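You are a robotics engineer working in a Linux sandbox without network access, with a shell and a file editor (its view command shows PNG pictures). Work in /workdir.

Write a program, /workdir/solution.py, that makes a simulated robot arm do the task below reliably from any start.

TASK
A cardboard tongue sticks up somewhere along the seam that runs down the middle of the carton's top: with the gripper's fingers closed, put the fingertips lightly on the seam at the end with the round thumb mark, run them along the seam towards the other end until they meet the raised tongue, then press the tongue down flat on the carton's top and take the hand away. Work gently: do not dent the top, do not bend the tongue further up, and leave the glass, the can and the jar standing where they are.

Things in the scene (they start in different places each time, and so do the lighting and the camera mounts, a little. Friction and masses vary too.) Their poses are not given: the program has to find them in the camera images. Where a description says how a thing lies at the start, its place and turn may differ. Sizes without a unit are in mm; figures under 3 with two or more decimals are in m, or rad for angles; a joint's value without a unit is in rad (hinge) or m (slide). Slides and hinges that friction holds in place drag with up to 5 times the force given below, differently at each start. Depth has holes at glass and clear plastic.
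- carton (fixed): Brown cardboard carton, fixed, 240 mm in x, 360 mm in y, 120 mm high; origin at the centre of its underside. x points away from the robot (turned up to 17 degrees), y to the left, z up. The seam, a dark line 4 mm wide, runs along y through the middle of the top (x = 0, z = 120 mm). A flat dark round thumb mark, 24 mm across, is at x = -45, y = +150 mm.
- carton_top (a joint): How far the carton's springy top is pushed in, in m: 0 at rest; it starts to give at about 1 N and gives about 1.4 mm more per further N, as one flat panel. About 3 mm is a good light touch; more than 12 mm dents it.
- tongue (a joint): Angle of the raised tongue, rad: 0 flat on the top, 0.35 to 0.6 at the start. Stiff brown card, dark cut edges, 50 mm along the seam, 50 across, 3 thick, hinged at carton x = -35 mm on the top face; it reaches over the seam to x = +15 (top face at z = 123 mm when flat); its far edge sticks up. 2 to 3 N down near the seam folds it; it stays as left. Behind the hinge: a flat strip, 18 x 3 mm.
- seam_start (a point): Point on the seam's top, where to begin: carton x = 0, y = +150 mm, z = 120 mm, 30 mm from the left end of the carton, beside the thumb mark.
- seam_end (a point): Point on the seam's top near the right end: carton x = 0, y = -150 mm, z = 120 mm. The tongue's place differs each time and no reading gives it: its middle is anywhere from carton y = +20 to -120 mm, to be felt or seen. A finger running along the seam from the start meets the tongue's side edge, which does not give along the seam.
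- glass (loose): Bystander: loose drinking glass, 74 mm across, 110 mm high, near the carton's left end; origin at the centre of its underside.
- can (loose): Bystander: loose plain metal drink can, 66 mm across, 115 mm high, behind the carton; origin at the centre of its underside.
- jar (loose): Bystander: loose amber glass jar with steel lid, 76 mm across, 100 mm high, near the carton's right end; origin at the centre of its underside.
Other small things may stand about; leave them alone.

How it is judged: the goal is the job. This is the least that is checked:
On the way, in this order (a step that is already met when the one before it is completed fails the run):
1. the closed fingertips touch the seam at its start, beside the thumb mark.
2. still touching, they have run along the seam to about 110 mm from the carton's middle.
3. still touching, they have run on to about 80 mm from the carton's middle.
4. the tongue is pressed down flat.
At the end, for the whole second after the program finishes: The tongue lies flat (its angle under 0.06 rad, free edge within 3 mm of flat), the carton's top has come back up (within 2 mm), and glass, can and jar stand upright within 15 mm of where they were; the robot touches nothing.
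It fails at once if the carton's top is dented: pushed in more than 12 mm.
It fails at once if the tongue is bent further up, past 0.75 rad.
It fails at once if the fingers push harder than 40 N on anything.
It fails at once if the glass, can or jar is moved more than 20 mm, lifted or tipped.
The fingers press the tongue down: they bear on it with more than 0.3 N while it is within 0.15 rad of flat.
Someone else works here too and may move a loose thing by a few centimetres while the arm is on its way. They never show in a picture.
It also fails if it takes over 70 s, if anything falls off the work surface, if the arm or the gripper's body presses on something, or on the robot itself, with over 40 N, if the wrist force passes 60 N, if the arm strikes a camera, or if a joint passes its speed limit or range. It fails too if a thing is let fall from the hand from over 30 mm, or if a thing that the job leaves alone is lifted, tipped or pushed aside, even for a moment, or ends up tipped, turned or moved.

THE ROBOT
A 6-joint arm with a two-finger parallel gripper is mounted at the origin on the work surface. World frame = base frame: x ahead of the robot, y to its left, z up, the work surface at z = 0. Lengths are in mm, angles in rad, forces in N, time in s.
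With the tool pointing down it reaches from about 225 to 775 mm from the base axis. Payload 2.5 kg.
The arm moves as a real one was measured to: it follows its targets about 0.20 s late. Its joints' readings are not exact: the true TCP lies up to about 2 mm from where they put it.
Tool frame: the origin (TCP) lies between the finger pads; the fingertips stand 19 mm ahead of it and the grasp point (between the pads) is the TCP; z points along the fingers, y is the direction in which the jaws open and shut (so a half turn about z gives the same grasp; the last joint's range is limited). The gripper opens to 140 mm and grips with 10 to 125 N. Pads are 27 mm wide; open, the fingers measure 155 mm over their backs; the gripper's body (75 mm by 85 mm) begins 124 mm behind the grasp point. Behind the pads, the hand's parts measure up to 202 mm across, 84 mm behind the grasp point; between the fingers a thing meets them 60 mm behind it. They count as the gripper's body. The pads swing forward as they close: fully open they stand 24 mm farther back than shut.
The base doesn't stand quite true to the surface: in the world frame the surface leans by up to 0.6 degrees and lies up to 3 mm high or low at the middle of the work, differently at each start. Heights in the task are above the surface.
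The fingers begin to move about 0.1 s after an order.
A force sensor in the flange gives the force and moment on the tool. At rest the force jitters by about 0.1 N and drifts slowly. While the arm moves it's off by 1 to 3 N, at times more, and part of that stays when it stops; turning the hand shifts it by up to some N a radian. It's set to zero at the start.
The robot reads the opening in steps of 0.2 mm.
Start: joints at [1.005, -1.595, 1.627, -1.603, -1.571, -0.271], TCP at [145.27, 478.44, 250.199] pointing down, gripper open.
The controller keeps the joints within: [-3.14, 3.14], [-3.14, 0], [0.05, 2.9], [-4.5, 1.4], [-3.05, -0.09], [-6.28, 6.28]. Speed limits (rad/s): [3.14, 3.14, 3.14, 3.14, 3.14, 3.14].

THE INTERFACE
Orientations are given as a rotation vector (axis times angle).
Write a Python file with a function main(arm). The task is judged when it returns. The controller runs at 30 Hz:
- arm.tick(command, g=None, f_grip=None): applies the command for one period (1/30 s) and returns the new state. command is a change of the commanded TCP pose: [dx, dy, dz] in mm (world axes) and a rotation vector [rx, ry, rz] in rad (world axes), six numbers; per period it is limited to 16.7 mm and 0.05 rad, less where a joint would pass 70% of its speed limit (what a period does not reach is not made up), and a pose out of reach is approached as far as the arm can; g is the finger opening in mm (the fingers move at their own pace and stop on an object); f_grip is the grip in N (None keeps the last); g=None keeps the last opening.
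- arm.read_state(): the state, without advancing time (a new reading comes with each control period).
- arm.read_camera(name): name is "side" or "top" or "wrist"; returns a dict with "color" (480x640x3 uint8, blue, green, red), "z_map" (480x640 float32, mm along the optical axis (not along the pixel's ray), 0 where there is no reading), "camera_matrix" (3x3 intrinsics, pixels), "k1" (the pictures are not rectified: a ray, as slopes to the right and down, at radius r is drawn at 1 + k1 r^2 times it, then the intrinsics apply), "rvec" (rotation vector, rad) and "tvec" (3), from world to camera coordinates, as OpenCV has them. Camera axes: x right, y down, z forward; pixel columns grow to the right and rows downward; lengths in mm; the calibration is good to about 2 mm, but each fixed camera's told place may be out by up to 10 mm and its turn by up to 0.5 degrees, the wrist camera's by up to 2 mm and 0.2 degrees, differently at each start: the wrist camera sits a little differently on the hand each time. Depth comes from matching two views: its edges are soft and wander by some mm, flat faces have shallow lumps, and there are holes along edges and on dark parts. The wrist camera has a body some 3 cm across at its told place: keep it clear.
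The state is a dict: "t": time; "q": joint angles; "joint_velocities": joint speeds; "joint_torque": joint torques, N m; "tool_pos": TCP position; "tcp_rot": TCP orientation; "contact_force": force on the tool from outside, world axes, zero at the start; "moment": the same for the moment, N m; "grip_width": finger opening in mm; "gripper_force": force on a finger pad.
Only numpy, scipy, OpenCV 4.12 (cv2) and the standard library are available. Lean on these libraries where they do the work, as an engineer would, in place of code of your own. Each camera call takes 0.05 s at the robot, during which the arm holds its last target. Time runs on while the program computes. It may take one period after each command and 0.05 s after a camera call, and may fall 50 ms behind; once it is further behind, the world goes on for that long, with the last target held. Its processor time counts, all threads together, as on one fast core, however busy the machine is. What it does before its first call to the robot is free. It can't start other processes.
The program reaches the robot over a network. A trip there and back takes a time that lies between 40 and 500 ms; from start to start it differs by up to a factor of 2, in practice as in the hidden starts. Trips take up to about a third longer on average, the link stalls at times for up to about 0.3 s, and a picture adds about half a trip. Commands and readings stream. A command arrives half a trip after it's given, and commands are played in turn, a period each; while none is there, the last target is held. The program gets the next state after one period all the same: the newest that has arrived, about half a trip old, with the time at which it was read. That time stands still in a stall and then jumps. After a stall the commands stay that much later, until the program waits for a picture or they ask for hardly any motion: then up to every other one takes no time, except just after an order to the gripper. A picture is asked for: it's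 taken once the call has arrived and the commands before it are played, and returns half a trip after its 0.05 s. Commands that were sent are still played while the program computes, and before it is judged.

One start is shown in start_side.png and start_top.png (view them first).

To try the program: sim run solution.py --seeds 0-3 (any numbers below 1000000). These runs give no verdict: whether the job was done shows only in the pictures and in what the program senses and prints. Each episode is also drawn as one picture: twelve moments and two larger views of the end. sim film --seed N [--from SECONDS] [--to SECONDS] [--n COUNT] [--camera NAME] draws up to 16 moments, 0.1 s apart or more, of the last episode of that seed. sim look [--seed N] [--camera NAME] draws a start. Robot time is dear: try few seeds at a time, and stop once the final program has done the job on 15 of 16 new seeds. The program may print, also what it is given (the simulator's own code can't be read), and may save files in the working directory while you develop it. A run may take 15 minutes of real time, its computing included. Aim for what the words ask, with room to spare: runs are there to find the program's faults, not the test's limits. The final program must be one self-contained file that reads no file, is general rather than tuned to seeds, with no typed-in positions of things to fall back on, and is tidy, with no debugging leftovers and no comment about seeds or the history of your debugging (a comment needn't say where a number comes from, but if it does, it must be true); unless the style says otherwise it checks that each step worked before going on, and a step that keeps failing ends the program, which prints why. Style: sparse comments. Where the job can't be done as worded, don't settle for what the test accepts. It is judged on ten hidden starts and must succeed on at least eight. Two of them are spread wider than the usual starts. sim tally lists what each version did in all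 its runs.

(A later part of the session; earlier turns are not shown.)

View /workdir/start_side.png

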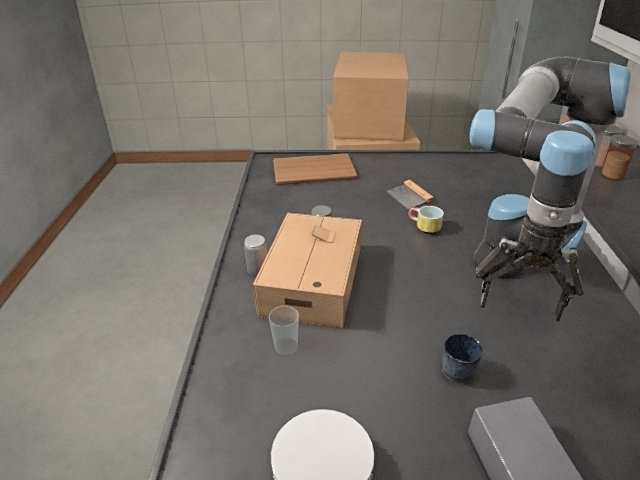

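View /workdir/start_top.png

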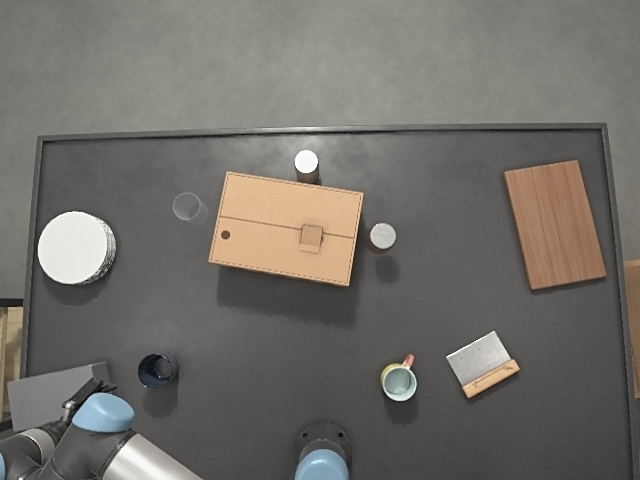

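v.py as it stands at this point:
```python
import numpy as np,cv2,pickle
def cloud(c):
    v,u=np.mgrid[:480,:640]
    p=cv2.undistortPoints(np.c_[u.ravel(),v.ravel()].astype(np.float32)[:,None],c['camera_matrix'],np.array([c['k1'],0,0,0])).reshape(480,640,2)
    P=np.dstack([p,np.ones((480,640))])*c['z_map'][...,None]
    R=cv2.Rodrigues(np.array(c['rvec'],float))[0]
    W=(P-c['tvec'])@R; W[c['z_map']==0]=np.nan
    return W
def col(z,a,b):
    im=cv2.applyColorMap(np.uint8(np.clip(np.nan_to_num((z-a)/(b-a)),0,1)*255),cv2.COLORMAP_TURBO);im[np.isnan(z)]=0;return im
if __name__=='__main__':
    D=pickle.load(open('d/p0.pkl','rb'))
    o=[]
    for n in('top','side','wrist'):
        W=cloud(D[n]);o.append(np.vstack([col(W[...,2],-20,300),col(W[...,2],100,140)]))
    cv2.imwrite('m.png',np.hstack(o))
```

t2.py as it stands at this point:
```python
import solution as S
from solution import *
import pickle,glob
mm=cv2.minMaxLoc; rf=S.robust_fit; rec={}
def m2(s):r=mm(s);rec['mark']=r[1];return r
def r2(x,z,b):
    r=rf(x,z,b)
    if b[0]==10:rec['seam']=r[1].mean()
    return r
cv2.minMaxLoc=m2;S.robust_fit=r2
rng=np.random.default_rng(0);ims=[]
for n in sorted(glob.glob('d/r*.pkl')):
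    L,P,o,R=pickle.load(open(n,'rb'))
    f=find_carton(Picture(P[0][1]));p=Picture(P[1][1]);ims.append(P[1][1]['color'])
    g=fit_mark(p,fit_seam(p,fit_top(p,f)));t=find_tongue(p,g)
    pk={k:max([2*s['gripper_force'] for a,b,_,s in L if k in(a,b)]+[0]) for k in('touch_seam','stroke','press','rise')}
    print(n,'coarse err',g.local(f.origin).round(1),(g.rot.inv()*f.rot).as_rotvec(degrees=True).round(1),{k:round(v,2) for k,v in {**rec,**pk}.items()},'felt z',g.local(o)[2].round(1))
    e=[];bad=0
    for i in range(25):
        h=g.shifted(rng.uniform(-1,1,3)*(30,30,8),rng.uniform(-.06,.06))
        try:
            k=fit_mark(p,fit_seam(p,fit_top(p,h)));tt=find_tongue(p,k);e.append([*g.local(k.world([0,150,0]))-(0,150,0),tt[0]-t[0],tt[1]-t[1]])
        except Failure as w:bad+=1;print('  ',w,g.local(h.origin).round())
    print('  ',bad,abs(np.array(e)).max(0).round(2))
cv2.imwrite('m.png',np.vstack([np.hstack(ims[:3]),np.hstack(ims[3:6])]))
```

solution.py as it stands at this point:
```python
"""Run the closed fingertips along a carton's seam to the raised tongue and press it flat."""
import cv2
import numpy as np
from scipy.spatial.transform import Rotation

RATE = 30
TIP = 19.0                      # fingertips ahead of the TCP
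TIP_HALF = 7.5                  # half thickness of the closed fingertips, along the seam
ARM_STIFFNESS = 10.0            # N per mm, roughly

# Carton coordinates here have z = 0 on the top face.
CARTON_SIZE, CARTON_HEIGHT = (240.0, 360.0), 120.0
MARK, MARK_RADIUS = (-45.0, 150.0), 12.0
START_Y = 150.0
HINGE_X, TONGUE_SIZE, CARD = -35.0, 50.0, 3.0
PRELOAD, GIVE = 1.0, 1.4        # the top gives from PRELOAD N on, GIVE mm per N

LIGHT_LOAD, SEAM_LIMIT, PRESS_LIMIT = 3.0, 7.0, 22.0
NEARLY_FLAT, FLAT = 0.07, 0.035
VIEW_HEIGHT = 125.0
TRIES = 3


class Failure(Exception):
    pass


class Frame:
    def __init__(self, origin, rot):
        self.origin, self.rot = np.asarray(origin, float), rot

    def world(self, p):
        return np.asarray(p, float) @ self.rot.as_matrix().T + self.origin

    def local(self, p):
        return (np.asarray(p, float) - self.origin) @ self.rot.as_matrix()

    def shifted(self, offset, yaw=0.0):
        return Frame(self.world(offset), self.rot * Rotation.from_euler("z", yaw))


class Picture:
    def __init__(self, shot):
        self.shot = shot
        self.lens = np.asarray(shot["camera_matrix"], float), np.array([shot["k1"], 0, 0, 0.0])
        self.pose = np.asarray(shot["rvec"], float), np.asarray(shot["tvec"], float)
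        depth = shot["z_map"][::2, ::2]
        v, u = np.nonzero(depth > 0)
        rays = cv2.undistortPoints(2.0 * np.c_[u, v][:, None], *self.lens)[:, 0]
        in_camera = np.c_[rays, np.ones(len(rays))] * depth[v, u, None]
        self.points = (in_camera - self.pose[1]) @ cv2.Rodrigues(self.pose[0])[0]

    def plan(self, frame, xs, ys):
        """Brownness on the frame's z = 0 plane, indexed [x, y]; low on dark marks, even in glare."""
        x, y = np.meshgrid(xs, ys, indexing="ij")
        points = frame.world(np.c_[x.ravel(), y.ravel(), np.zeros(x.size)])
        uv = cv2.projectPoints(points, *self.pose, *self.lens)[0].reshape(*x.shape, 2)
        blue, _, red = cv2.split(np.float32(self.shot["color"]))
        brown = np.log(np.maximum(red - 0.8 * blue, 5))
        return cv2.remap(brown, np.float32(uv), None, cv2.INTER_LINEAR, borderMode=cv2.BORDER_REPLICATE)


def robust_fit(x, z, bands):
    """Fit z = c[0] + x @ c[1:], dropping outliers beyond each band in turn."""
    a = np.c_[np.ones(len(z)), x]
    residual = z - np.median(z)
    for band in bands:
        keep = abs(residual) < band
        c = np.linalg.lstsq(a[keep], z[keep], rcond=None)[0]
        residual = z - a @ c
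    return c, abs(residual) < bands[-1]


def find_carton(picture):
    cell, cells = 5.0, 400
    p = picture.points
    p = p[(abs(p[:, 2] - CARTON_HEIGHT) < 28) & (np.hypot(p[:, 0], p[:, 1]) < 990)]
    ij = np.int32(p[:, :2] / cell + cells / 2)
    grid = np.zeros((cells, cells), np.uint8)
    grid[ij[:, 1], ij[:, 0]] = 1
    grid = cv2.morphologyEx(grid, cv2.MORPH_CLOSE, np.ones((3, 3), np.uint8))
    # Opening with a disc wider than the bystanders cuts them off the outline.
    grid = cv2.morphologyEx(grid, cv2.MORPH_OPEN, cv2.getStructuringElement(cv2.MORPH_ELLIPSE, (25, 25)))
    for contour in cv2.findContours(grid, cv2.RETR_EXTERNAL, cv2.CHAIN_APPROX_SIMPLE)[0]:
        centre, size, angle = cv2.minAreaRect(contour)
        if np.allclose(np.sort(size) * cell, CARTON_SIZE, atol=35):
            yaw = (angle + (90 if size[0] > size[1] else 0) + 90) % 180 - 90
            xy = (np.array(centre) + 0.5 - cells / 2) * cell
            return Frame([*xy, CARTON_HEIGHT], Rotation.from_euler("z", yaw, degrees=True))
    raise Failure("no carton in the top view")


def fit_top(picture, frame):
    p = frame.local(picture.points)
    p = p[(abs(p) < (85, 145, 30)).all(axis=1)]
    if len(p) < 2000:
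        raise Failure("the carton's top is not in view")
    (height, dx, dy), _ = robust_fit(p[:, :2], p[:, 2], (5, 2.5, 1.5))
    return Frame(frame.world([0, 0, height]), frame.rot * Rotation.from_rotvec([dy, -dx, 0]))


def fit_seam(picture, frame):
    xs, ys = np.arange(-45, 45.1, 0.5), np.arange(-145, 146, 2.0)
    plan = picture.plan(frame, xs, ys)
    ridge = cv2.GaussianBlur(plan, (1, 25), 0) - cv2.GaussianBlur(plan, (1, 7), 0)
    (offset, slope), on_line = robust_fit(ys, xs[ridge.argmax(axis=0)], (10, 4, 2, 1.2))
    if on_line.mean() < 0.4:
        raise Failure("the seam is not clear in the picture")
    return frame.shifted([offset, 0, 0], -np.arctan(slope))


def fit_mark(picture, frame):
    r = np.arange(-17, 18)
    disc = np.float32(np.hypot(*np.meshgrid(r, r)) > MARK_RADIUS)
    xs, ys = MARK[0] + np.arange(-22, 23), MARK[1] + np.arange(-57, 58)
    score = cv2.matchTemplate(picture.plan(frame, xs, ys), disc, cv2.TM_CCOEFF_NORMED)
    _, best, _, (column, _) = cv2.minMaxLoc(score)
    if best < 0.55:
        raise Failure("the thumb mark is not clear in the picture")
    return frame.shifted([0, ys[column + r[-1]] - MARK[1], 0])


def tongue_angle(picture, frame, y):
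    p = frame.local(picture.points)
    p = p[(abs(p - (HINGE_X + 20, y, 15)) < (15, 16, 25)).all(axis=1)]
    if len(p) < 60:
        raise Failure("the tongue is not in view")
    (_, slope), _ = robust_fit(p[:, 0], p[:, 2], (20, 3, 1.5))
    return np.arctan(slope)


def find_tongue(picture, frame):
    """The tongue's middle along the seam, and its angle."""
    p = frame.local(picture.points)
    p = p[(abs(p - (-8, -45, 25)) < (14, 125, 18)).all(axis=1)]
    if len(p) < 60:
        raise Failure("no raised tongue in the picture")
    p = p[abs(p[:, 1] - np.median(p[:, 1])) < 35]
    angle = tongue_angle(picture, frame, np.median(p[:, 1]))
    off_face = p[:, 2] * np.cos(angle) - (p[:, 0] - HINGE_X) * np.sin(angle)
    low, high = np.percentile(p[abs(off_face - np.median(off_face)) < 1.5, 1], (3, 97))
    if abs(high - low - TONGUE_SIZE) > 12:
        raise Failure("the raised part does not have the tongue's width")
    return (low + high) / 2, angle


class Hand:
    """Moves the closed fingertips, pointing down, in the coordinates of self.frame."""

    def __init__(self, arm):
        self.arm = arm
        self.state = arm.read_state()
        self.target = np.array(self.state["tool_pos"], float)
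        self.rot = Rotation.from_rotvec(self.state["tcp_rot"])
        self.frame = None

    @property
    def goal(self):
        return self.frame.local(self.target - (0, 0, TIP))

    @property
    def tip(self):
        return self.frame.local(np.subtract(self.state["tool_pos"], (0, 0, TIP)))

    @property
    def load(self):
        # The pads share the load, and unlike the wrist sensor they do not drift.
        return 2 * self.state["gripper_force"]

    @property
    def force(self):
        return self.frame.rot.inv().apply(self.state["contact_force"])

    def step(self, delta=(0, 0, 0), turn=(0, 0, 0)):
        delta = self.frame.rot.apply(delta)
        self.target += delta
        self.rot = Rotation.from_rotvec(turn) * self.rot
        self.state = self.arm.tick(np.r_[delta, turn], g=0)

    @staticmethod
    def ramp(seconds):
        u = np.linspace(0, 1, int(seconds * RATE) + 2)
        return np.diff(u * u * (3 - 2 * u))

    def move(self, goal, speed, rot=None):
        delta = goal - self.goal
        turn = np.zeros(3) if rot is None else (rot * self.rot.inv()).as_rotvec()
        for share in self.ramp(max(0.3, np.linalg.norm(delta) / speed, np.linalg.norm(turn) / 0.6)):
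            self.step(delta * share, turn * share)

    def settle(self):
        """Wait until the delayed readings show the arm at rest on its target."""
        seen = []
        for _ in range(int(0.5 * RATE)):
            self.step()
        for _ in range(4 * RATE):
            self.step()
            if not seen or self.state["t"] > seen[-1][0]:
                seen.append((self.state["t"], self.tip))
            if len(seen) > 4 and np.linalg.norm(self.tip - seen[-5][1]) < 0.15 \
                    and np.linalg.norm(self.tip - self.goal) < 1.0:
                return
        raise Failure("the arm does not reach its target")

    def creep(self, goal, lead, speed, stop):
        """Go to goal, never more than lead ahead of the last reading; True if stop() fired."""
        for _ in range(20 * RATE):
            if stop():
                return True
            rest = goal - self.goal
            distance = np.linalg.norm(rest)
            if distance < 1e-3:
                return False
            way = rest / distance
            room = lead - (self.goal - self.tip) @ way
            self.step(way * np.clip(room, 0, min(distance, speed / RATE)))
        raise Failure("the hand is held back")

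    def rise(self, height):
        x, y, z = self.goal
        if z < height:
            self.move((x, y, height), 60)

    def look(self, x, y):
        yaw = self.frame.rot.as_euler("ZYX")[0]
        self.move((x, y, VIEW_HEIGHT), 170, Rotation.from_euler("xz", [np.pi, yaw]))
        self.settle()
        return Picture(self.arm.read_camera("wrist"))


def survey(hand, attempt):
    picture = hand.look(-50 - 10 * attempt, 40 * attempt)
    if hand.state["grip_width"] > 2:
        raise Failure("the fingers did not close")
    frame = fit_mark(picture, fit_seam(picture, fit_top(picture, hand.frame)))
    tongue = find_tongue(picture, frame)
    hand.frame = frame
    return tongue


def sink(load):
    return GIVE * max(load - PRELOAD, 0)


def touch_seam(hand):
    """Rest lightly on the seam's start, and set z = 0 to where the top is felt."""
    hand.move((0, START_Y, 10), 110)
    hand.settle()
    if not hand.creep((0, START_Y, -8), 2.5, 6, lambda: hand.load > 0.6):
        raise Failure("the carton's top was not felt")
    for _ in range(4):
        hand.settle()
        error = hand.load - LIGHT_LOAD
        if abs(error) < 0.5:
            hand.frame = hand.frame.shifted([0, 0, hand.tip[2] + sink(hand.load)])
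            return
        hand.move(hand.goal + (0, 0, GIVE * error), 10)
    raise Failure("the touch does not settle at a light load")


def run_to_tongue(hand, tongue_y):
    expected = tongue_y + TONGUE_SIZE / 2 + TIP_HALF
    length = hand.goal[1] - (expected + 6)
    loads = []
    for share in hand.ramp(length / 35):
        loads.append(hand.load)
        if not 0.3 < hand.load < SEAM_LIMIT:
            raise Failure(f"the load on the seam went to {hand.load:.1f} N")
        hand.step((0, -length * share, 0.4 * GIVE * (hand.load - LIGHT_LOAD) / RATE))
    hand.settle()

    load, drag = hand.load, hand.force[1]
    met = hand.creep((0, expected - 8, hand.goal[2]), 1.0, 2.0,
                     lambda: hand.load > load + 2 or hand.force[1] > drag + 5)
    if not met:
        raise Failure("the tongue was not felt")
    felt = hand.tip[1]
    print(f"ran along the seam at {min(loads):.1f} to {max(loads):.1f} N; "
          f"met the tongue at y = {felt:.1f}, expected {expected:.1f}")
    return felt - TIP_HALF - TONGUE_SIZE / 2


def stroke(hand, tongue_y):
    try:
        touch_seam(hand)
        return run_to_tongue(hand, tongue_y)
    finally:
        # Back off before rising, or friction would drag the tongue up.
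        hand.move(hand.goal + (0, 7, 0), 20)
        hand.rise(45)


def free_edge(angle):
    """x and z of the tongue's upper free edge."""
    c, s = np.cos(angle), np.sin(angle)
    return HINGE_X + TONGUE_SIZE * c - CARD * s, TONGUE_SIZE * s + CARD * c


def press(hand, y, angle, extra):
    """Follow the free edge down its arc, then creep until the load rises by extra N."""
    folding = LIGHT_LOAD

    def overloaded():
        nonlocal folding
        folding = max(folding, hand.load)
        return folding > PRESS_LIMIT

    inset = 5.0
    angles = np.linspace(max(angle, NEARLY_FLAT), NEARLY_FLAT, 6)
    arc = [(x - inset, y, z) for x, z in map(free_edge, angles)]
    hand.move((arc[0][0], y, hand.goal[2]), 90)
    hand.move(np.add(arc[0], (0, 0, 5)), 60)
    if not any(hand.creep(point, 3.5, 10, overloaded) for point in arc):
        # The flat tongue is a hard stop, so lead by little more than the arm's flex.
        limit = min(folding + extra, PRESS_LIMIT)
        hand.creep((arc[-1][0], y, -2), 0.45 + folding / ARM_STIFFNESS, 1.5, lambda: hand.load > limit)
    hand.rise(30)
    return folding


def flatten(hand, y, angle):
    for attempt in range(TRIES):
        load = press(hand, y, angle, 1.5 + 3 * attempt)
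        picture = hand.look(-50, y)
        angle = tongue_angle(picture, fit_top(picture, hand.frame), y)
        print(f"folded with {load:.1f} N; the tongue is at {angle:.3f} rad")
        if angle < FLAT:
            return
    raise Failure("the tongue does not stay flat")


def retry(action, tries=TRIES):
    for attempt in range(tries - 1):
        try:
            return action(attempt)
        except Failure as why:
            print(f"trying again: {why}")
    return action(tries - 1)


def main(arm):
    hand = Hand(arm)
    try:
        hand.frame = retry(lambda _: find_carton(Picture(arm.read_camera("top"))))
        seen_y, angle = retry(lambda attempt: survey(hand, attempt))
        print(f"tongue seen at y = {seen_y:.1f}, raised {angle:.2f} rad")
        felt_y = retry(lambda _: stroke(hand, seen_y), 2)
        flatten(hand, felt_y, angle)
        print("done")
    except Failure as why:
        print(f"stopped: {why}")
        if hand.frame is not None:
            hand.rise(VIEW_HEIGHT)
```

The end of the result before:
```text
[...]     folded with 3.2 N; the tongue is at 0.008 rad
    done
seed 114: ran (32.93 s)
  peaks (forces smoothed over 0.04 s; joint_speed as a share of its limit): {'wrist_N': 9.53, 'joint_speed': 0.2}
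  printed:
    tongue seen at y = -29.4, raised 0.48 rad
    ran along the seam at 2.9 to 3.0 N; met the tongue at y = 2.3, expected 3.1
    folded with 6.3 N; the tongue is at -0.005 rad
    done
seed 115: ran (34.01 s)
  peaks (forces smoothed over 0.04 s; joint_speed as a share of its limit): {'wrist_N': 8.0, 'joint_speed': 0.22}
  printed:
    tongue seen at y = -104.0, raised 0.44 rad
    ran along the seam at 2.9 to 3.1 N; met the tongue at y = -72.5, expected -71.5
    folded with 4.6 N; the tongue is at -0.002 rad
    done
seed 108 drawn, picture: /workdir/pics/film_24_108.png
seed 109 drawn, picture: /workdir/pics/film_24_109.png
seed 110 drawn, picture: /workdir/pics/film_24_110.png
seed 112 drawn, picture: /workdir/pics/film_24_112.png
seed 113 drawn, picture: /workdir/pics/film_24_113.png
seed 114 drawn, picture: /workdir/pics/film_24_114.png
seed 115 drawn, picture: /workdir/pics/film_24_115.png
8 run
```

```bash
cd /workdir; cat > probe.py <<'E'
import pickle
def main(arm):
    pickle.dump({n:arm.read_camera(n) for n in('top','side')},open('/workdir/d/p111.pkl','wb'))
E
sim run probe.py --seeds 111; cat > v2.py <<'E'
from v import *
import solution as S
D=pickle.load(open('d/p111.pkl','rb'));c=D['top'];W=cloud(c)
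cv2.imwrite('m.png',np.hstack([c['color'],col(W[...,2],60,180)]))
import glob
r=cv2.minAreaRect
def r2(c):x=r(c);print('  ',np.round(x[0]),np.round(x[1])*5,x[2]);return x
cv2.minAreaRect=r2
for c in [c]+[pickle.load(open(n,'rb'))[1][0][1] for n in glob.glob('d/r*')]:
    print('pic')
    try:S.find_carton(S.Picture(c))
    except S.Failure as e:print(e)
E
python3 v2.py
```

View /workdir/m.png

```text
seed 111: ran (1.91 s)
  peaks (forces smoothed over 0.04 s; joint_speed as a share of its limit): {'wrist_N': 0.02, 'joint_speed': 0.0}
1 run
pic
   [321. 192.] [245. 310.] 5.440331935882568
no carton in the top view
pic
   [322. 208.] [245. 365.] 14.03624439239502
pic
   [294. 208.] [235. 365.] 3.8140745162963867
pic
   [301. 193.] [360. 240.] 76.60750579833984
pic
   [317. 175.] [365. 240.] 86.633544921875
pic
   [318. 200.] [355. 245.] 81.8698959350586
pic
   [300. 200.] [355. 235.] 75.57923126220703
```

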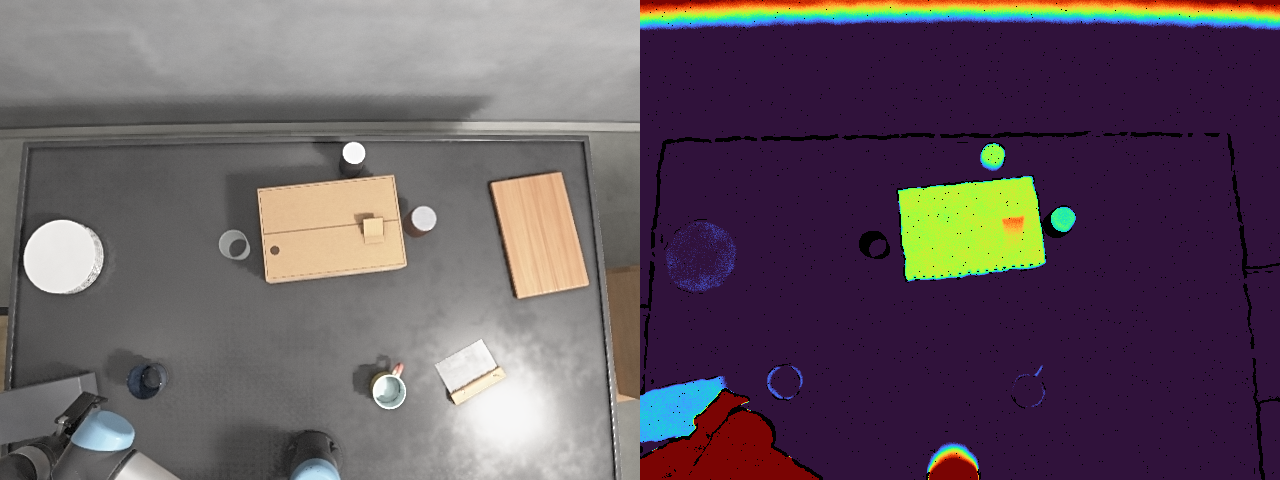

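```bash
cd /workdir; python3 - <<'E'
s=open('solution.py').read()
s=s.replace('''    p = p[(abs(p[:, 2] - CARTON_HEIGHT) < 28) & (np.hypot(p[:, 0], p[:, 1]) < 990)]
''','''    above_top = p[:, 2] - CARTON_HEIGHT
    p = p[(above_top > -35) & (above_top < 60) & (np.hypot(p[:, 0], p[:, 1]) < 990)]
''')
s=s.replace('''    # Opening with a disc''','''    cv2.drawContours(grid, outlines(grid), -1, 1, cv2.FILLED)
    # Opening with a disc''')
s=s.replace("in cv2.findContours(grid, cv2.RETR_EXTERNAL, cv2.CHAIN_APPROX_SIMPLE)[0]:","in outlines(grid):")
s=s.replace('''def find_carton(''','''def outlines(mask):
    return cv2.findContours(mask, cv2.RETR_EXTERNAL, cv2.CHAIN_APPROX_SIMPLE)[0]


def find_carton(''')
open('solution.py','w').write(s)
E
cat > t4.py <<'E'
from solution import *
import pickle,glob
rng=np.random.default_rng(0)
for c in [pickle.load(open('d/p111.pkl','rb'))['top']]+[pickle.load(open(n,'rb'))[1][0][1] for n in glob.glob('d/r*')]:
    p=Picture(c);f=find_carton(p);P=p.points.copy();e=[];bad=0
    for i in range(60):
        r=Rotation.from_euler('z',rng.uniform(-.2,.2));d=rng.uniform(-1,1,3)*(60,100,15)
        Q=P
        if i%2:
            a=np.mgrid[-38:39:3,-38:39:3].reshape(2,-1).T;a=a[np.hypot(*a.T)<38]
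            Q=np.r_[P,f.world(np.c_[a+(158,rng.uniform(-150,150)),np.full(len(a),-5)]),f.world(np.c_[a+(rng.uniform(-90,90),-218),np.full(len(a),-20)])]
        p.points=r.apply(Q-f.origin)+f.origin+d
        try:g=find_carton(p);e.append([*(g.origin-f.origin-d)[:2],np.degrees((g.rot*(r*f.rot).inv()).magnitude())])
        except Failure:bad+=1
    print(f.origin.round(),bad,abs(np.array(e)).max(0).round(1))
E
python3 t4.py
```

```text
[609. -67. 120.] 0 [7.  8.  4.1]
[610.  41. 120.] 0 [8.7 6.9 4.2]
[473.  40. 120.] 0 [6.9 6.2 4. ]
[507. -31. 120.] 0 [ 7.9 12.8  4.3]
[ 590. -124.  120.] 0 [6.8 6.3 3.1]
[593.   0. 120.] 0 [6.1 7.3 6.1]
[503.   3. 120.] 0 [5.  7.4 4.1]
```

```bash
cd /workdir; sed -i 's/(-.06,.06)/(-.12,.12)/' t2.py; python3 t2.py | grep -v pkl; sim run solution.py --seeds 111 | grep -v drawn; sim run solution.py --seeds 200-207 | grep -v drawn
```

```text
   the seam is not clear in the picture [ 7. -7.  8.]
   the seam is not clear in the picture [ -8. -24.   2.]
   the seam is not clear in the picture [-29.  22.   8.]
   3 [0.12 0.73 0.04 0.73 0.  ]
   the seam is not clear in the picture [-14.   2.  -1.]
   the seam is not clear in the picture [-7. -4. -0.]
   the seam is not clear in the picture [23.  1. -2.]
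   3 [0.09 0.75 0.03 0.75 0.  ]
   the seam is not clear in the picture [ -6. -30.   4.]
   the seam is not clear in the picture [21. -5.  8.]
   2 [0.17 0.65 0.02 0.63 0.  ]
   0 [0.05 0.83 0.06 0.84 0.  ]
   0 [0.04 0.57 0.04 0.57 0.  ]
   the seam is not clear in the picture [-29.  -1.  -5.]
   the seam is not clear in the picture [20.  9. -4.]
   2 [0.13 0.48 0.02 0.48 0.  ]
seed 111: ran (35.88 s)
  peaks (forces smoothed over 0.04 s; joint_speed as a share of its limit): {'wrist_N': 6.35, 'joint_speed': 0.2}
  printed:
    tongue seen at y = -104.3, raised 0.59 rad
    ran along the seam at 2.9 to 3.0 N; met the tongue at y = -70.2, expected -71.8
    folded with 3.0 N; the tongue is at -0.001 rad
    done
1 run
seed 200: ran (37.64 s, 0.56 s of it while the program computed)
  peaks (forces smoothed over 0.04 s; joint_speed as a share of its limit): {'wrist_N': 7.35, 'joint_speed': 0.19}
  printed:
    tongue seen at y = -42.5, raised 0.43 rad
    ran along the seam at 2.9 to 3.1 N; met the tongue at y = -11.8, expected -10.0
    folded with 5.1 N; the tongue is at 0.001 rad
    done
seed 201: ran (34.08 s, 0.49 s of it while the program computed)
  peaks (forces smoothed over 0.04 s; joint_speed as a share of its limit): {'wrist_N': 9.61, 'joint_speed': 0.19}
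  printed:
    tongue seen at y = -47.3, raised 0.50 rad
    ran along the seam at 2.9 to 2.9 N; met the tongue at y = -15.4, expected -14.8
    folded with 6.1 N; the tongue is at 0.013 rad
    done
seed 202: ran (34.04 s, 0.6 s of it while the program computed)
  peaks (forces smoothed over 0.04 s; joint_speed as a share of its limit): {'wrist_N': 8.22, 'joint_speed': 0.23}
  printed:
    tongue seen at y = -58.6, raised 0.57 rad
    ran along the seam at 2.9 to 3.0 N; met the tongue at y = -26.8, expected -26.1
    folded with 3.0 N; the tongue is at -0.004 rad
    done
seed 203: ran (32.55 s, 0.15 s of it while the program computed)
  peaks (forces smoothed over 0.04 s; joint_speed as a share of its limit): {'wrist_N': 5.86, 'joint_speed': 0.19}
  printed:
    tongue seen at y = 0.9, raised 0.46 rad
    ran along the seam at 2.9 to 3.0 N; met the tongue at y = 32.8, expected 33.4
    folded with 3.1 N; the tongue is at -0.025 rad
    done
seed 204: ran (36.37 s)
  peaks (forces smoothed over 0.04 s; joint_speed as a share of its limit): {'wrist_N': 8.5, 'joint_speed': 0.19}
  printed:
    tongue seen at y = -90.3, raised 0.43 rad
    ran along the seam at 2.9 to 3.0 N; met the tongue at y = -59.8, expected -57.8
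    folded with 3.8 N; the tongue is at -0.009 rad
    done
seed 205: ran (34.39 s)
  peaks (forces smoothed over 0.04 s; joint_speed as a share of its limit): {'wrist_N': 7.4, 'joint_speed': 0.22}
  printed:
    tongue seen at y = -101.8, raised 0.37 rad
    ran along the seam at 2.9 to 3.0 N; met the tongue at y = -70.5, expected -69.3
    folded with 4.1 N; the tongue is at 0.004 rad
    done
seed 206: ran (37.28 s, 0.07 s of it while the program computed)
  peaks (forces smoothed over 0.04 s; joint_speed as a share of its limit): {'wrist_N': 10.75, 'joint_speed': 0.19}
  printed:
    tongue seen at y = -104.0, raised 0.57 rad
    ran along the seam at 2.9 to 3.0 N; met the tongue at y = -71.8, expected -71.5
    folded with 7.6 N; the tongue is at -0.012 rad
    done
seed 207: ran (33.22 s, 0.39 s of it while the program computed)
  peaks (forces smoothed over 0.04 s; joint_speed as a share of its limit): {'wrist_N': 7.2, 'joint_speed': 0.24}
  printed:
    tongue seen at y = -51.4, raised 0.42 rad
    ran along the seam at 2.9 to 3.1 N; met the tongue at y = -21.3, expected -18.9
    folded with 3.0 N; the tongue is at -0.004 rad
    done
8 run
```

```bash
cd /workdir; sed -n '1,105p;215,340p' solution.py; sim run solution.py --seeds 208-215 | grep -v drawn; sim tally; ls pics | tail -20
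```

```text
"""Run the closed fingertips along a carton's seam to the raised tongue and press it flat."""
import cv2
import numpy as np
from scipy.spatial.transform import Rotation

RATE = 30
TIP = 19.0                      # fingertips ahead of the TCP
TIP_HALF = 7.5                  # half thickness of the closed fingertips, along the seam
ARM_STIFFNESS = 10.0            # N per mm, roughly

# Carton coordinates here have z = 0 on the top face.
CARTON_SIZE, CARTON_HEIGHT = (240.0, 360.0), 120.0
MARK, MARK_RADIUS = (-45.0, 150.0), 12.0
START_Y = 150.0
HINGE_X, TONGUE_SIZE, CARD = -35.0, 50.0, 3.0
PRELOAD, GIVE = 1.0, 1.4        # the top gives from PRELOAD N on, GIVE mm per N

LIGHT_LOAD, SEAM_LIMIT, PRESS_LIMIT = 3.0, 7.0, 22.0
NEARLY_FLAT, FLAT = 0.07, 0.035
VIEW_HEIGHT = 125.0
TRIES = 3


class Failure(Exception):
    pass


class Frame:
    def __init__(self, origin, rot):
        self.origin, self.rot = np.asarray(origin, float), rot

    def world(self, p):
        return np.asarray(p, float) @ self.rot.as_matrix().T + self.origin

    def local(self, p):
        return (np.asarray(p, float) - self.origin) @ self.rot.as_matrix()

    def shifted(self, offset, yaw=0.0):
        return Frame(self.world(offset), self.rot * Rotation.from_euler("z", yaw))


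class Picture:
    def __init__(self, shot):
        self.shot = shot
        self.lens = np.asarray(shot["camera_matrix"], float), np.array([shot["k1"], 0, 0, 0.0])
        self.pose = np.asarray(shot["rvec"], float), np.asarray(shot["tvec"], float)
        depth = shot["z_map"][::2, ::2]
        v, u = np.nonzero(depth > 0)
        rays = cv2.undistortPoints(2.0 * np.c_[u, v][:, None], *self.lens)[:, 0]
        in_camera = np.c_[rays, np.ones(len(rays))] * depth[v, u, None]
        self.points = (in_camera - self.pose[1]) @ cv2.Rodrigues(self.pose[0])[0]

    def plan(self, frame, xs, ys):
        """Brownness on the frame's z = 0 plane, indexed [x, y]; low on dark marks, even in glare."""
        x, y = np.meshgrid(xs, ys, indexing="ij")
        points = frame.world(np.c_[x.ravel(), y.ravel(), np.zeros(x.size)])
        uv = cv2.projectPoints(points, *self.pose, *self.lens)[0].reshape(*x.shape, 2)
        blue, _, red = cv2.split(np.float32(self.shot["color"]))
        brown = np.log(np.maximum(red - 0.8 * blue, 5))
        return cv2.remap(brown, np.float32(uv), None, cv2.INTER_LINEAR, borderMode=cv2.BORDER_REPLICATE)


def robust_fit(x, z, bands):
    """Fit z = c[0] + x @ c[1:], dropping outliers beyond each band in turn."""
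    a = np.c_[np.ones(len(z)), x]
    residual = z - np.median(z)
    for band in bands:
        keep = abs(residual) < band
        c = np.linalg.lstsq(a[keep], z[keep], rcond=None)[0]
        residual = z - a @ c
    return c, abs(residual) < bands[-1]


def outlines(mask):
    return cv2.findContours(mask, cv2.RETR_EXTERNAL, cv2.CHAIN_APPROX_SIMPLE)[0]


def find_carton(picture):
    cell, cells = 5.0, 400
    p = picture.points
    above_top = p[:, 2] - CARTON_HEIGHT
    p = p[(above_top > -35) & (above_top < 60) & (np.hypot(p[:, 0], p[:, 1]) < 990)]
    ij = np.int32(p[:, :2] / cell + cells / 2)
    grid = np.zeros((cells, cells), np.uint8)
    grid[ij[:, 1], ij[:, 0]] = 1
    grid = cv2.morphologyEx(grid, cv2.MORPH_CLOSE, np.ones((3, 3), np.uint8))
    cv2.drawContours(grid, outlines(grid), -1, 1, cv2.FILLED)
    # Opening with a disc wider than the bystanders cuts them off the outline.
    grid = cv2.morphologyEx(grid, cv2.MORPH_OPEN, cv2.getStructuringElement(cv2.MORPH_ELLIPSE, (25, 25)))
    for contour in outlines(grid):
        centre, size, angle = cv2.minAreaRect(contour)
        if np.allclose(np.sort(size) * cell, CARTON_SIZE, atol=35):
            yaw = (angle + (90 if size[0] > size[1] else 0) + 90) % 180 - 90
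            xy = (np.array(centre) + 0.5 - cells / 2) * cell
            return Frame([*xy, CARTON_HEIGHT], Rotation.from_euler("z", yaw, degrees=True))
    raise Failure("no carton in the top view")


def fit_top(picture, frame):
    p = frame.local(picture.points)
    p = p[(abs(p) < (85, 145, 30)).all(axis=1)]
    if len(p) < 2000:
        raise Failure("the carton's top is not in view")
    (height, dx, dy), _ = robust_fit(p[:, :2], p[:, 2], (5, 2.5, 1.5))
    return Frame(frame.world([0, 0, height]), frame.rot * Rotation.from_rotvec([dy, -dx, 0]))
                return True
            rest = goal - self.goal
            distance = np.linalg.norm(rest)
            if distance < 1e-3:
                return False
            way = rest / distance
            room = lead - (self.goal - self.tip) @ way
            self.step(way * np.clip(room, 0, min(distance, speed / RATE)))
        raise Failure("the hand is held back")

    def rise(self, height):
        x, y, z = self.goal
        if z < height:
            self.move((x, y, height), 60)

    def look(self, x, y):
        yaw = self.frame.rot.as_euler("ZYX")[0]
        self.move((x, y, VIEW_HEIGHT), 170, Rotation.from_euler("xz", [np.pi, yaw]))
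        self.settle()
        return Picture(self.arm.read_camera("wrist"))


def survey(hand, attempt):
    picture = hand.look(-50 - 10 * attempt, 40 * attempt)
    if hand.state["grip_width"] > 2:
        raise Failure("the fingers did not close")
    frame = fit_mark(picture, fit_seam(picture, fit_top(picture, hand.frame)))
    tongue = find_tongue(picture, frame)
    hand.frame = frame
    return tongue


def sink(load):
    return GIVE * max(load - PRELOAD, 0)


def touch_seam(hand):
    """Rest lightly on the seam's start, and set z = 0 to where the top is felt."""
    hand.move((0, START_Y, 10), 110)
    hand.settle()
    if not hand.creep((0, START_Y, -8), 2.5, 6, lambda: hand.load > 0.6):
        raise Failure("the carton's top was not felt")
    for _ in range(4):
        hand.settle()
        error = hand.load - LIGHT_LOAD
        if abs(error) < 0.5:
            hand.frame = hand.frame.shifted([0, 0, hand.tip[2] + sink(hand.load)])
            return
        hand.move(hand.goal + (0, 0, GIVE * error), 10)
    raise Failure("the touch does not settle at a light load")


def run_to_tongue(hand, tongue_y):
    expected = tongue_y + TONGUE_SIZE / 2 + TIP_HALF
    length = hand.goal[1] - (expected + 6)
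    loads = []
    for share in hand.ramp(length / 35):
        loads.append(hand.load)
        if not 0.3 < hand.load < SEAM_LIMIT:
            raise Failure(f"the load on the seam went to {hand.load:.1f} N")
        hand.step((0, -length * share, 0.4 * GIVE * (hand.load - LIGHT_LOAD) / RATE))
    hand.settle()

    load, drag = hand.load, hand.force[1]
    met = hand.creep((0, expected - 8, hand.goal[2]), 1.0, 2.0,
                     lambda: hand.load > load + 2 or hand.force[1] > drag + 5)
    if not met:
        raise Failure("the tongue was not felt")
    felt = hand.tip[1]
    print(f"ran along the seam at {min(loads):.1f} to {max(loads):.1f} N; "
          f"met the tongue at y = {felt:.1f}, expected {expected:.1f}")
    return felt - TIP_HALF - TONGUE_SIZE / 2


def stroke(hand, tongue_y):
    try:
        touch_seam(hand)
        return run_to_tongue(hand, tongue_y)
    finally:
        # Back off before rising, or friction would drag the tongue up.
        hand.move(hand.goal + (0, 7, 0), 20)
        hand.rise(45)


def free_edge(angle):
    """x and z of the tongue's upper free edge."""
    c, s = np.cos(angle), np.sin(angle)
    return HINGE_X + TONGUE_SIZE * c - CARD * s, TONGUE_SIZE * s + CARD * c


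def press(hand, y, angle, extra):
    """Follow the free edge down its arc, then creep until the load rises by extra N."""
    folding = LIGHT_LOAD

    def overloaded():
        nonlocal folding
        folding = max(folding, hand.load)
        return folding > PRESS_LIMIT

    inset = 5.0
    angles = np.linspace(max(angle, NEARLY_FLAT), NEARLY_FLAT, 6)
    arc = [(x - inset, y, z) for x, z in map(free_edge, angles)]
    hand.move((arc[0][0], y, hand.goal[2]), 90)
    hand.move(np.add(arc[0], (0, 0, 5)), 60)
    if not any(hand.creep(point, 3.5, 10, overloaded) for point in arc):
        # The flat tongue is a hard stop, so lead by little more than the arm's flex.
        limit = min(folding + extra, PRESS_LIMIT)
        hand.creep((arc[-1][0], y, -2), 0.45 + folding / ARM_STIFFNESS, 1.5, lambda: hand.load > limit)
    hand.rise(30)
    return folding


def flatten(hand, y, angle):
    for attempt in range(TRIES):
        load = press(hand, y, angle, 1.5 + 3 * attempt)
        picture = hand.look(-50, y)
        angle = tongue_angle(picture, fit_top(picture, hand.frame), y)
        print(f"folded with {load:.1f} N; the tongue is at {angle:.3f} rad")
        if angle < FLAT:
            return
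    raise Failure("the tongue does not stay flat")


def retry(action, tries=TRIES):
    for attempt in range(tries - 1):
        try:
seed 208: ran (30.72 s, 0.23 s of it while the program computed)
  peaks (forces smoothed over 0.04 s; joint_speed as a share of its limit): {'wrist_N': 9.92, 'joint_speed': 0.19}
  printed:
    tongue seen at y = -9.8, raised 0.59 rad
    ran along the seam at 2.9 to 3.0 N; met the tongue at y = 25.1, expected 22.7
    folded with 7.6 N; the tongue is at 0.006 rad
    done
seed 209: ran (34.89 s, 0.18 s of it while the program computed)
  peaks (forces smoothed over 0.04 s; joint_speed as a share of its limit): {'wrist_N': 6.52, 'joint_speed': 0.18}
  printed:
    tongue seen at y = -15.2, raised 0.54 rad
    ran along the seam at 2.8 to 3.0 N; met the tongue at y = 15.4, expected 17.3
    folded with 3.0 N; the tongue is at 0.008 rad
    done
seed 210: ran (32.29 s, 0.16 s of it while the program computed)
  peaks (forces smoothed over 0.04 s; joint_speed as a share of its limit): {'wrist_N': 9.5, 'joint_speed': 0.24}
  printed:
    tongue seen at y = -40.4, raised 0.45 rad
    ran along the seam at 2.9 to 3.1 N; met the tongue at y = -7.8, expected -7.9
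    folded with 5.7 N; the tongue is at -0.008 rad
    done
seed 211: ran (32.37 s, 0.17 s of it while the program computed)
  peaks (forces smoothed over 0.04 s; joint_speed as a share of its limit): {'wrist_N': 11.4, 'joint_speed': 0.21}
  printed:
    tongue seen at y = 19.6, raised 0.50 rad
    ran along the seam at 2.9 to 3.0 N; met the tongue at y = 51.1, expected 52.1
    folded with 7.2 N; the tongue is at 0.003 rad
    done
seed 212: ran (37.15 s, 0.12 s of it while the program computed)
  peaks (forces smoothed over 0.04 s; joint_speed as a share of its limit): {'wrist_N': 8.99, 'joint_speed': 0.23}
  printed:
    tongue seen at y = -99.8, raised 0.51 rad
    ran along the seam at 2.9 to 3.1 N; met the tongue at y = -69.4, expected -67.3
    folded with 5.1 N; the tongue is at -0.018 rad
    done
seed 213: ran (30.48 s, 0.12 s of it while the program computed)
  peaks (forces smoothed over 0.04 s; joint_speed as a share of its limit): {'wrist_N': 7.16, 'joint_speed': 0.18}
  printed:
    tongue seen at y = -2.8, raised 0.38 rad
    ran along the seam at 2.9 to 3.0 N; met the tongue at y = 29.2, expected 29.7
    folded with 3.5 N; the tongue is at 0.007 rad
    done
seed 214: ran (31.47 s, 0.14 s of it while the program computed)
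  peaks (forces smoothed over 0.04 s; joint_speed as a share of its limit): {'wrist_N': 10.08, 'joint_speed': 0.2}
  printed:
    tongue seen at y = -3.9, raised 0.36 rad
    ran along the seam at 2.9 to 3.0 N; met the tongue at y = 28.6, expected 28.6
    folded with 5.9 N; the tongue is at 0.008 rad
    done
seed 215: ran (34.48 s, 0.27 s of it while the program computed)
  peaks (forces smoothed over 0.04 s; joint_speed as a share of its limit): {'wrist_N': 7.85, 'joint_speed': 0.24}
  printed:
    tongue seen at y = -109.0, raised 0.50 rad
    ran along the seam at 2.9 to 3.1 N; met the tongue at y = -77.0, expected -76.5
    folded with 3.1 N; the tongue is at 0.006 rad
    done
8 run
version 1, probe.py: 1 runs, on seeds 1; peak wrist force 0 N, highest fall 0 mm, largest shift of a thing to be left alone 0 mm
version 2, probe.py: 1 runs, on seeds 1; peak wrist force 3 N, highest fall 0 mm, largest shift of a thing to be left alone 0 mm
version 3, dev.py: 2 runs, on seeds 1-2; peak wrist force 21 N, highest fall 0 mm, largest shift of a thing to be left alone 0 mm
version 4, dev.py: 4 runs, on seeds 3-6; peak wrist force 8 N, highest fall 0 mm, largest shift of a thing to be left alone 0 mm
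version 5, solution.py: 16 runs, on seeds 100-115; peak wrist force 11 N, highest fall 0 mm, largest shift of a thing to be left alone 0 mm
version 6, probe.py: 1 runs, on seeds 111; peak wrist force 0 N, highest fall 0 mm, largest shift of a thing to be left alone 0 mm
version 7, solution.py as it stands: 17 runs, on seeds 111,200-215; peak wrist force 11 N, highest fall 0 mm, largest shift of a thing to be left alone 0 mm
film_42_209.png
film_42_210.png
film_42_211.png
film_42_212.png
film_42_213.png
film_42_214.png
film_42_215.png
film_4_1.png
film_4_2.png
film_8_3.png
film_8_4.png
film_8_5.png
film_8_6.png
look_1.png
look_2.png
look_3.png
look_4.png
look_5.png
look_6.png
look_7.png
```

```bash
cd /workdir; python3 -c "
import cv2,glob,numpy as np
im=[cv2.resize(cv2.imread(glob.glob(f'pics/film_*_{s}.png')[0])[675:,:600],(480,360)) for s in range(200,216)]
cv2.imwrite('m.png',np.vstack([np.hstack(im[i:i+4]) for i in range(0,16,4)]))"; rm -rf d probe.py dev.py logtail.py show.py t.py t2.py t3.py t4.py v.py v1.py v2.py __pycache__
```

View /workdir/m.png

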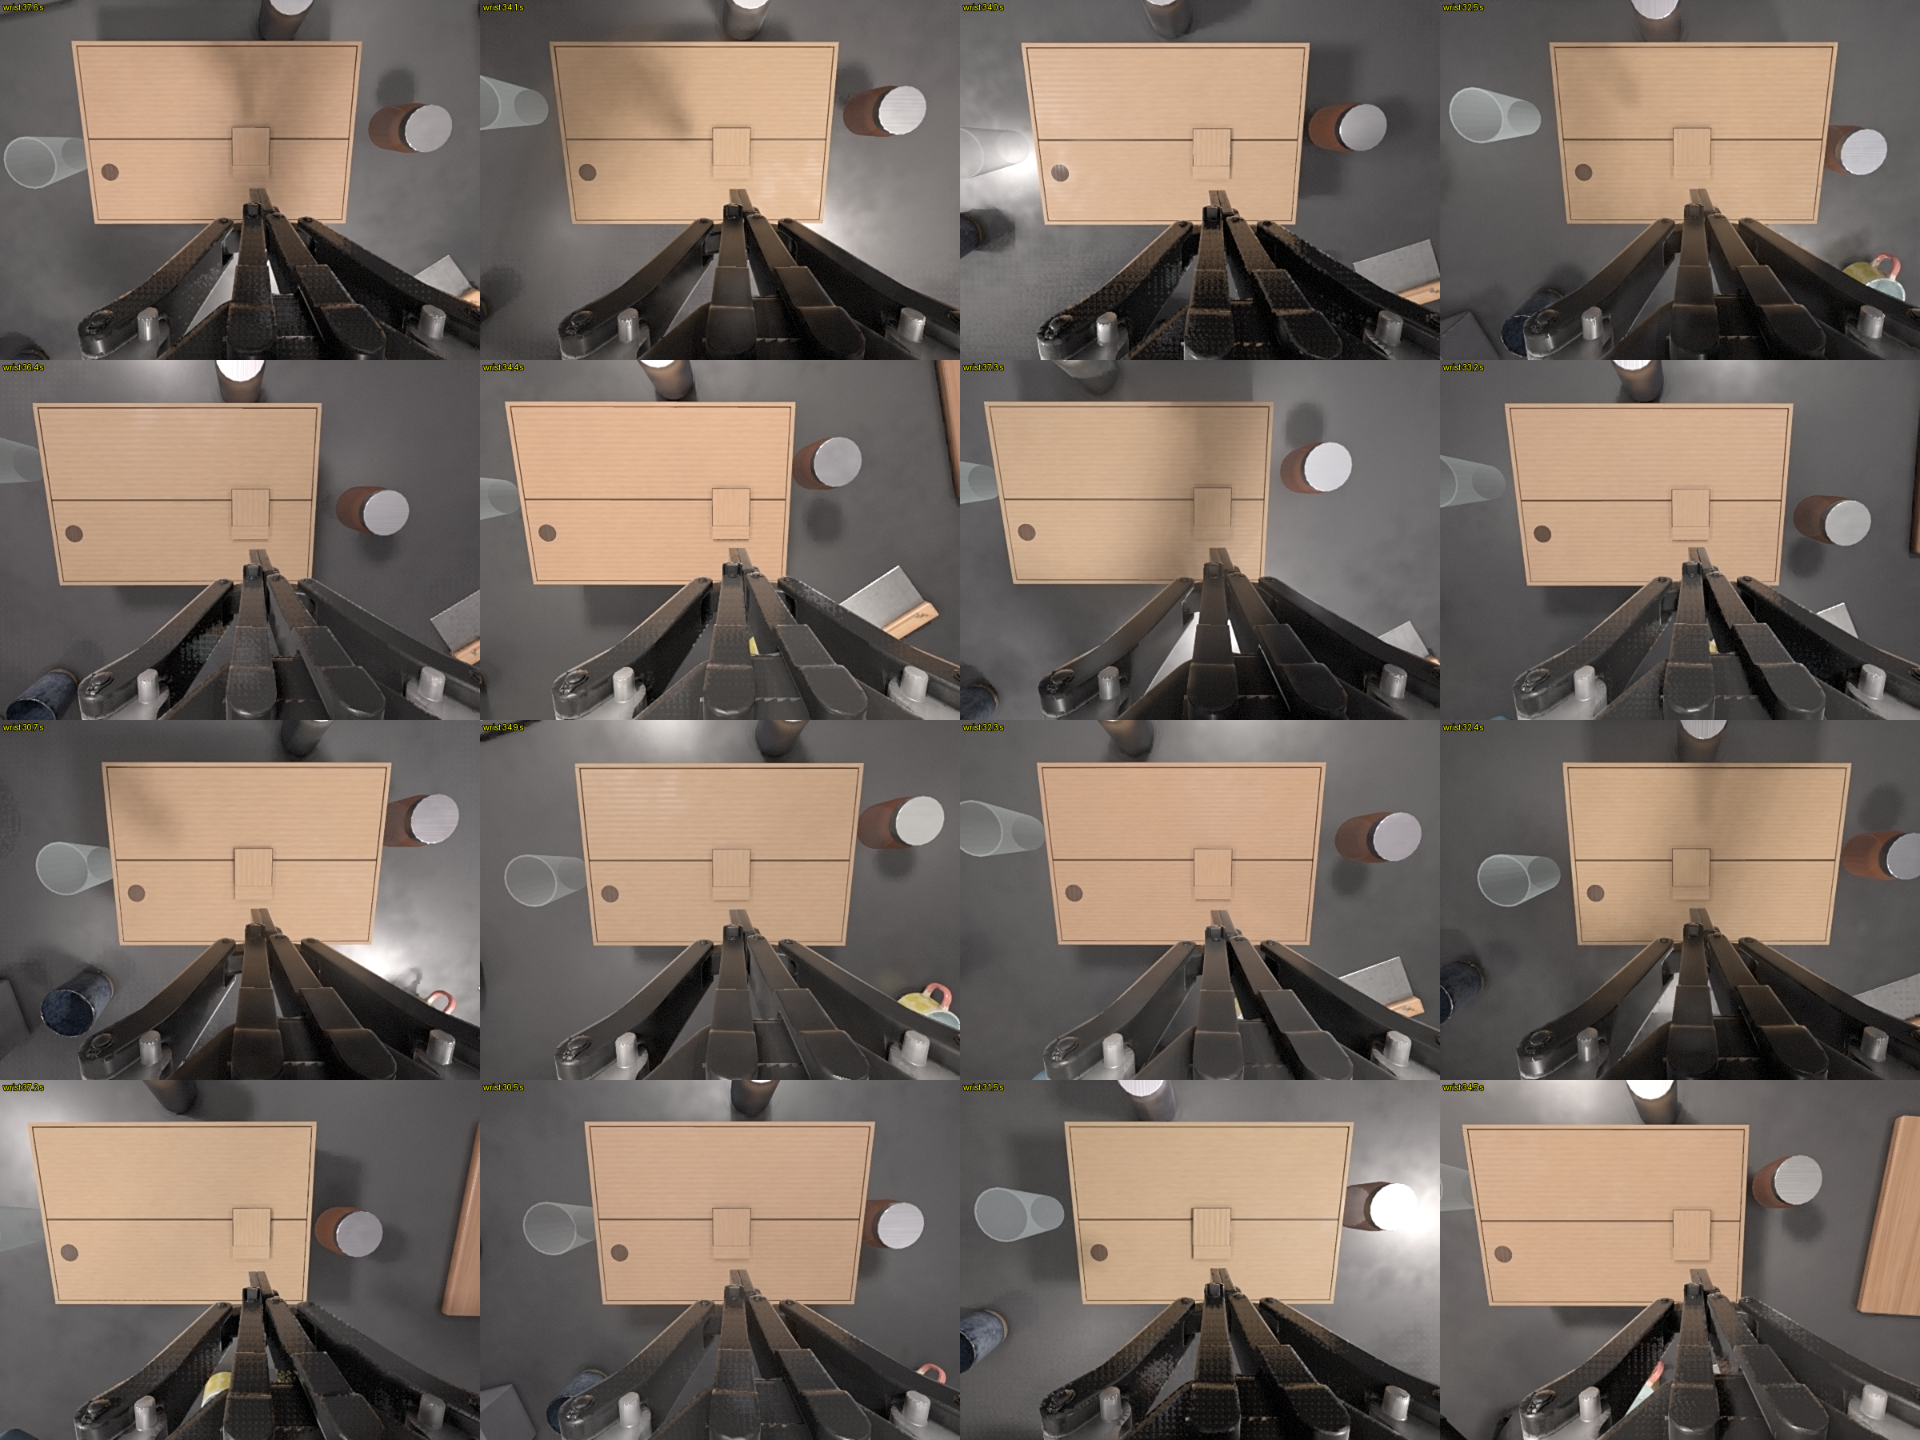

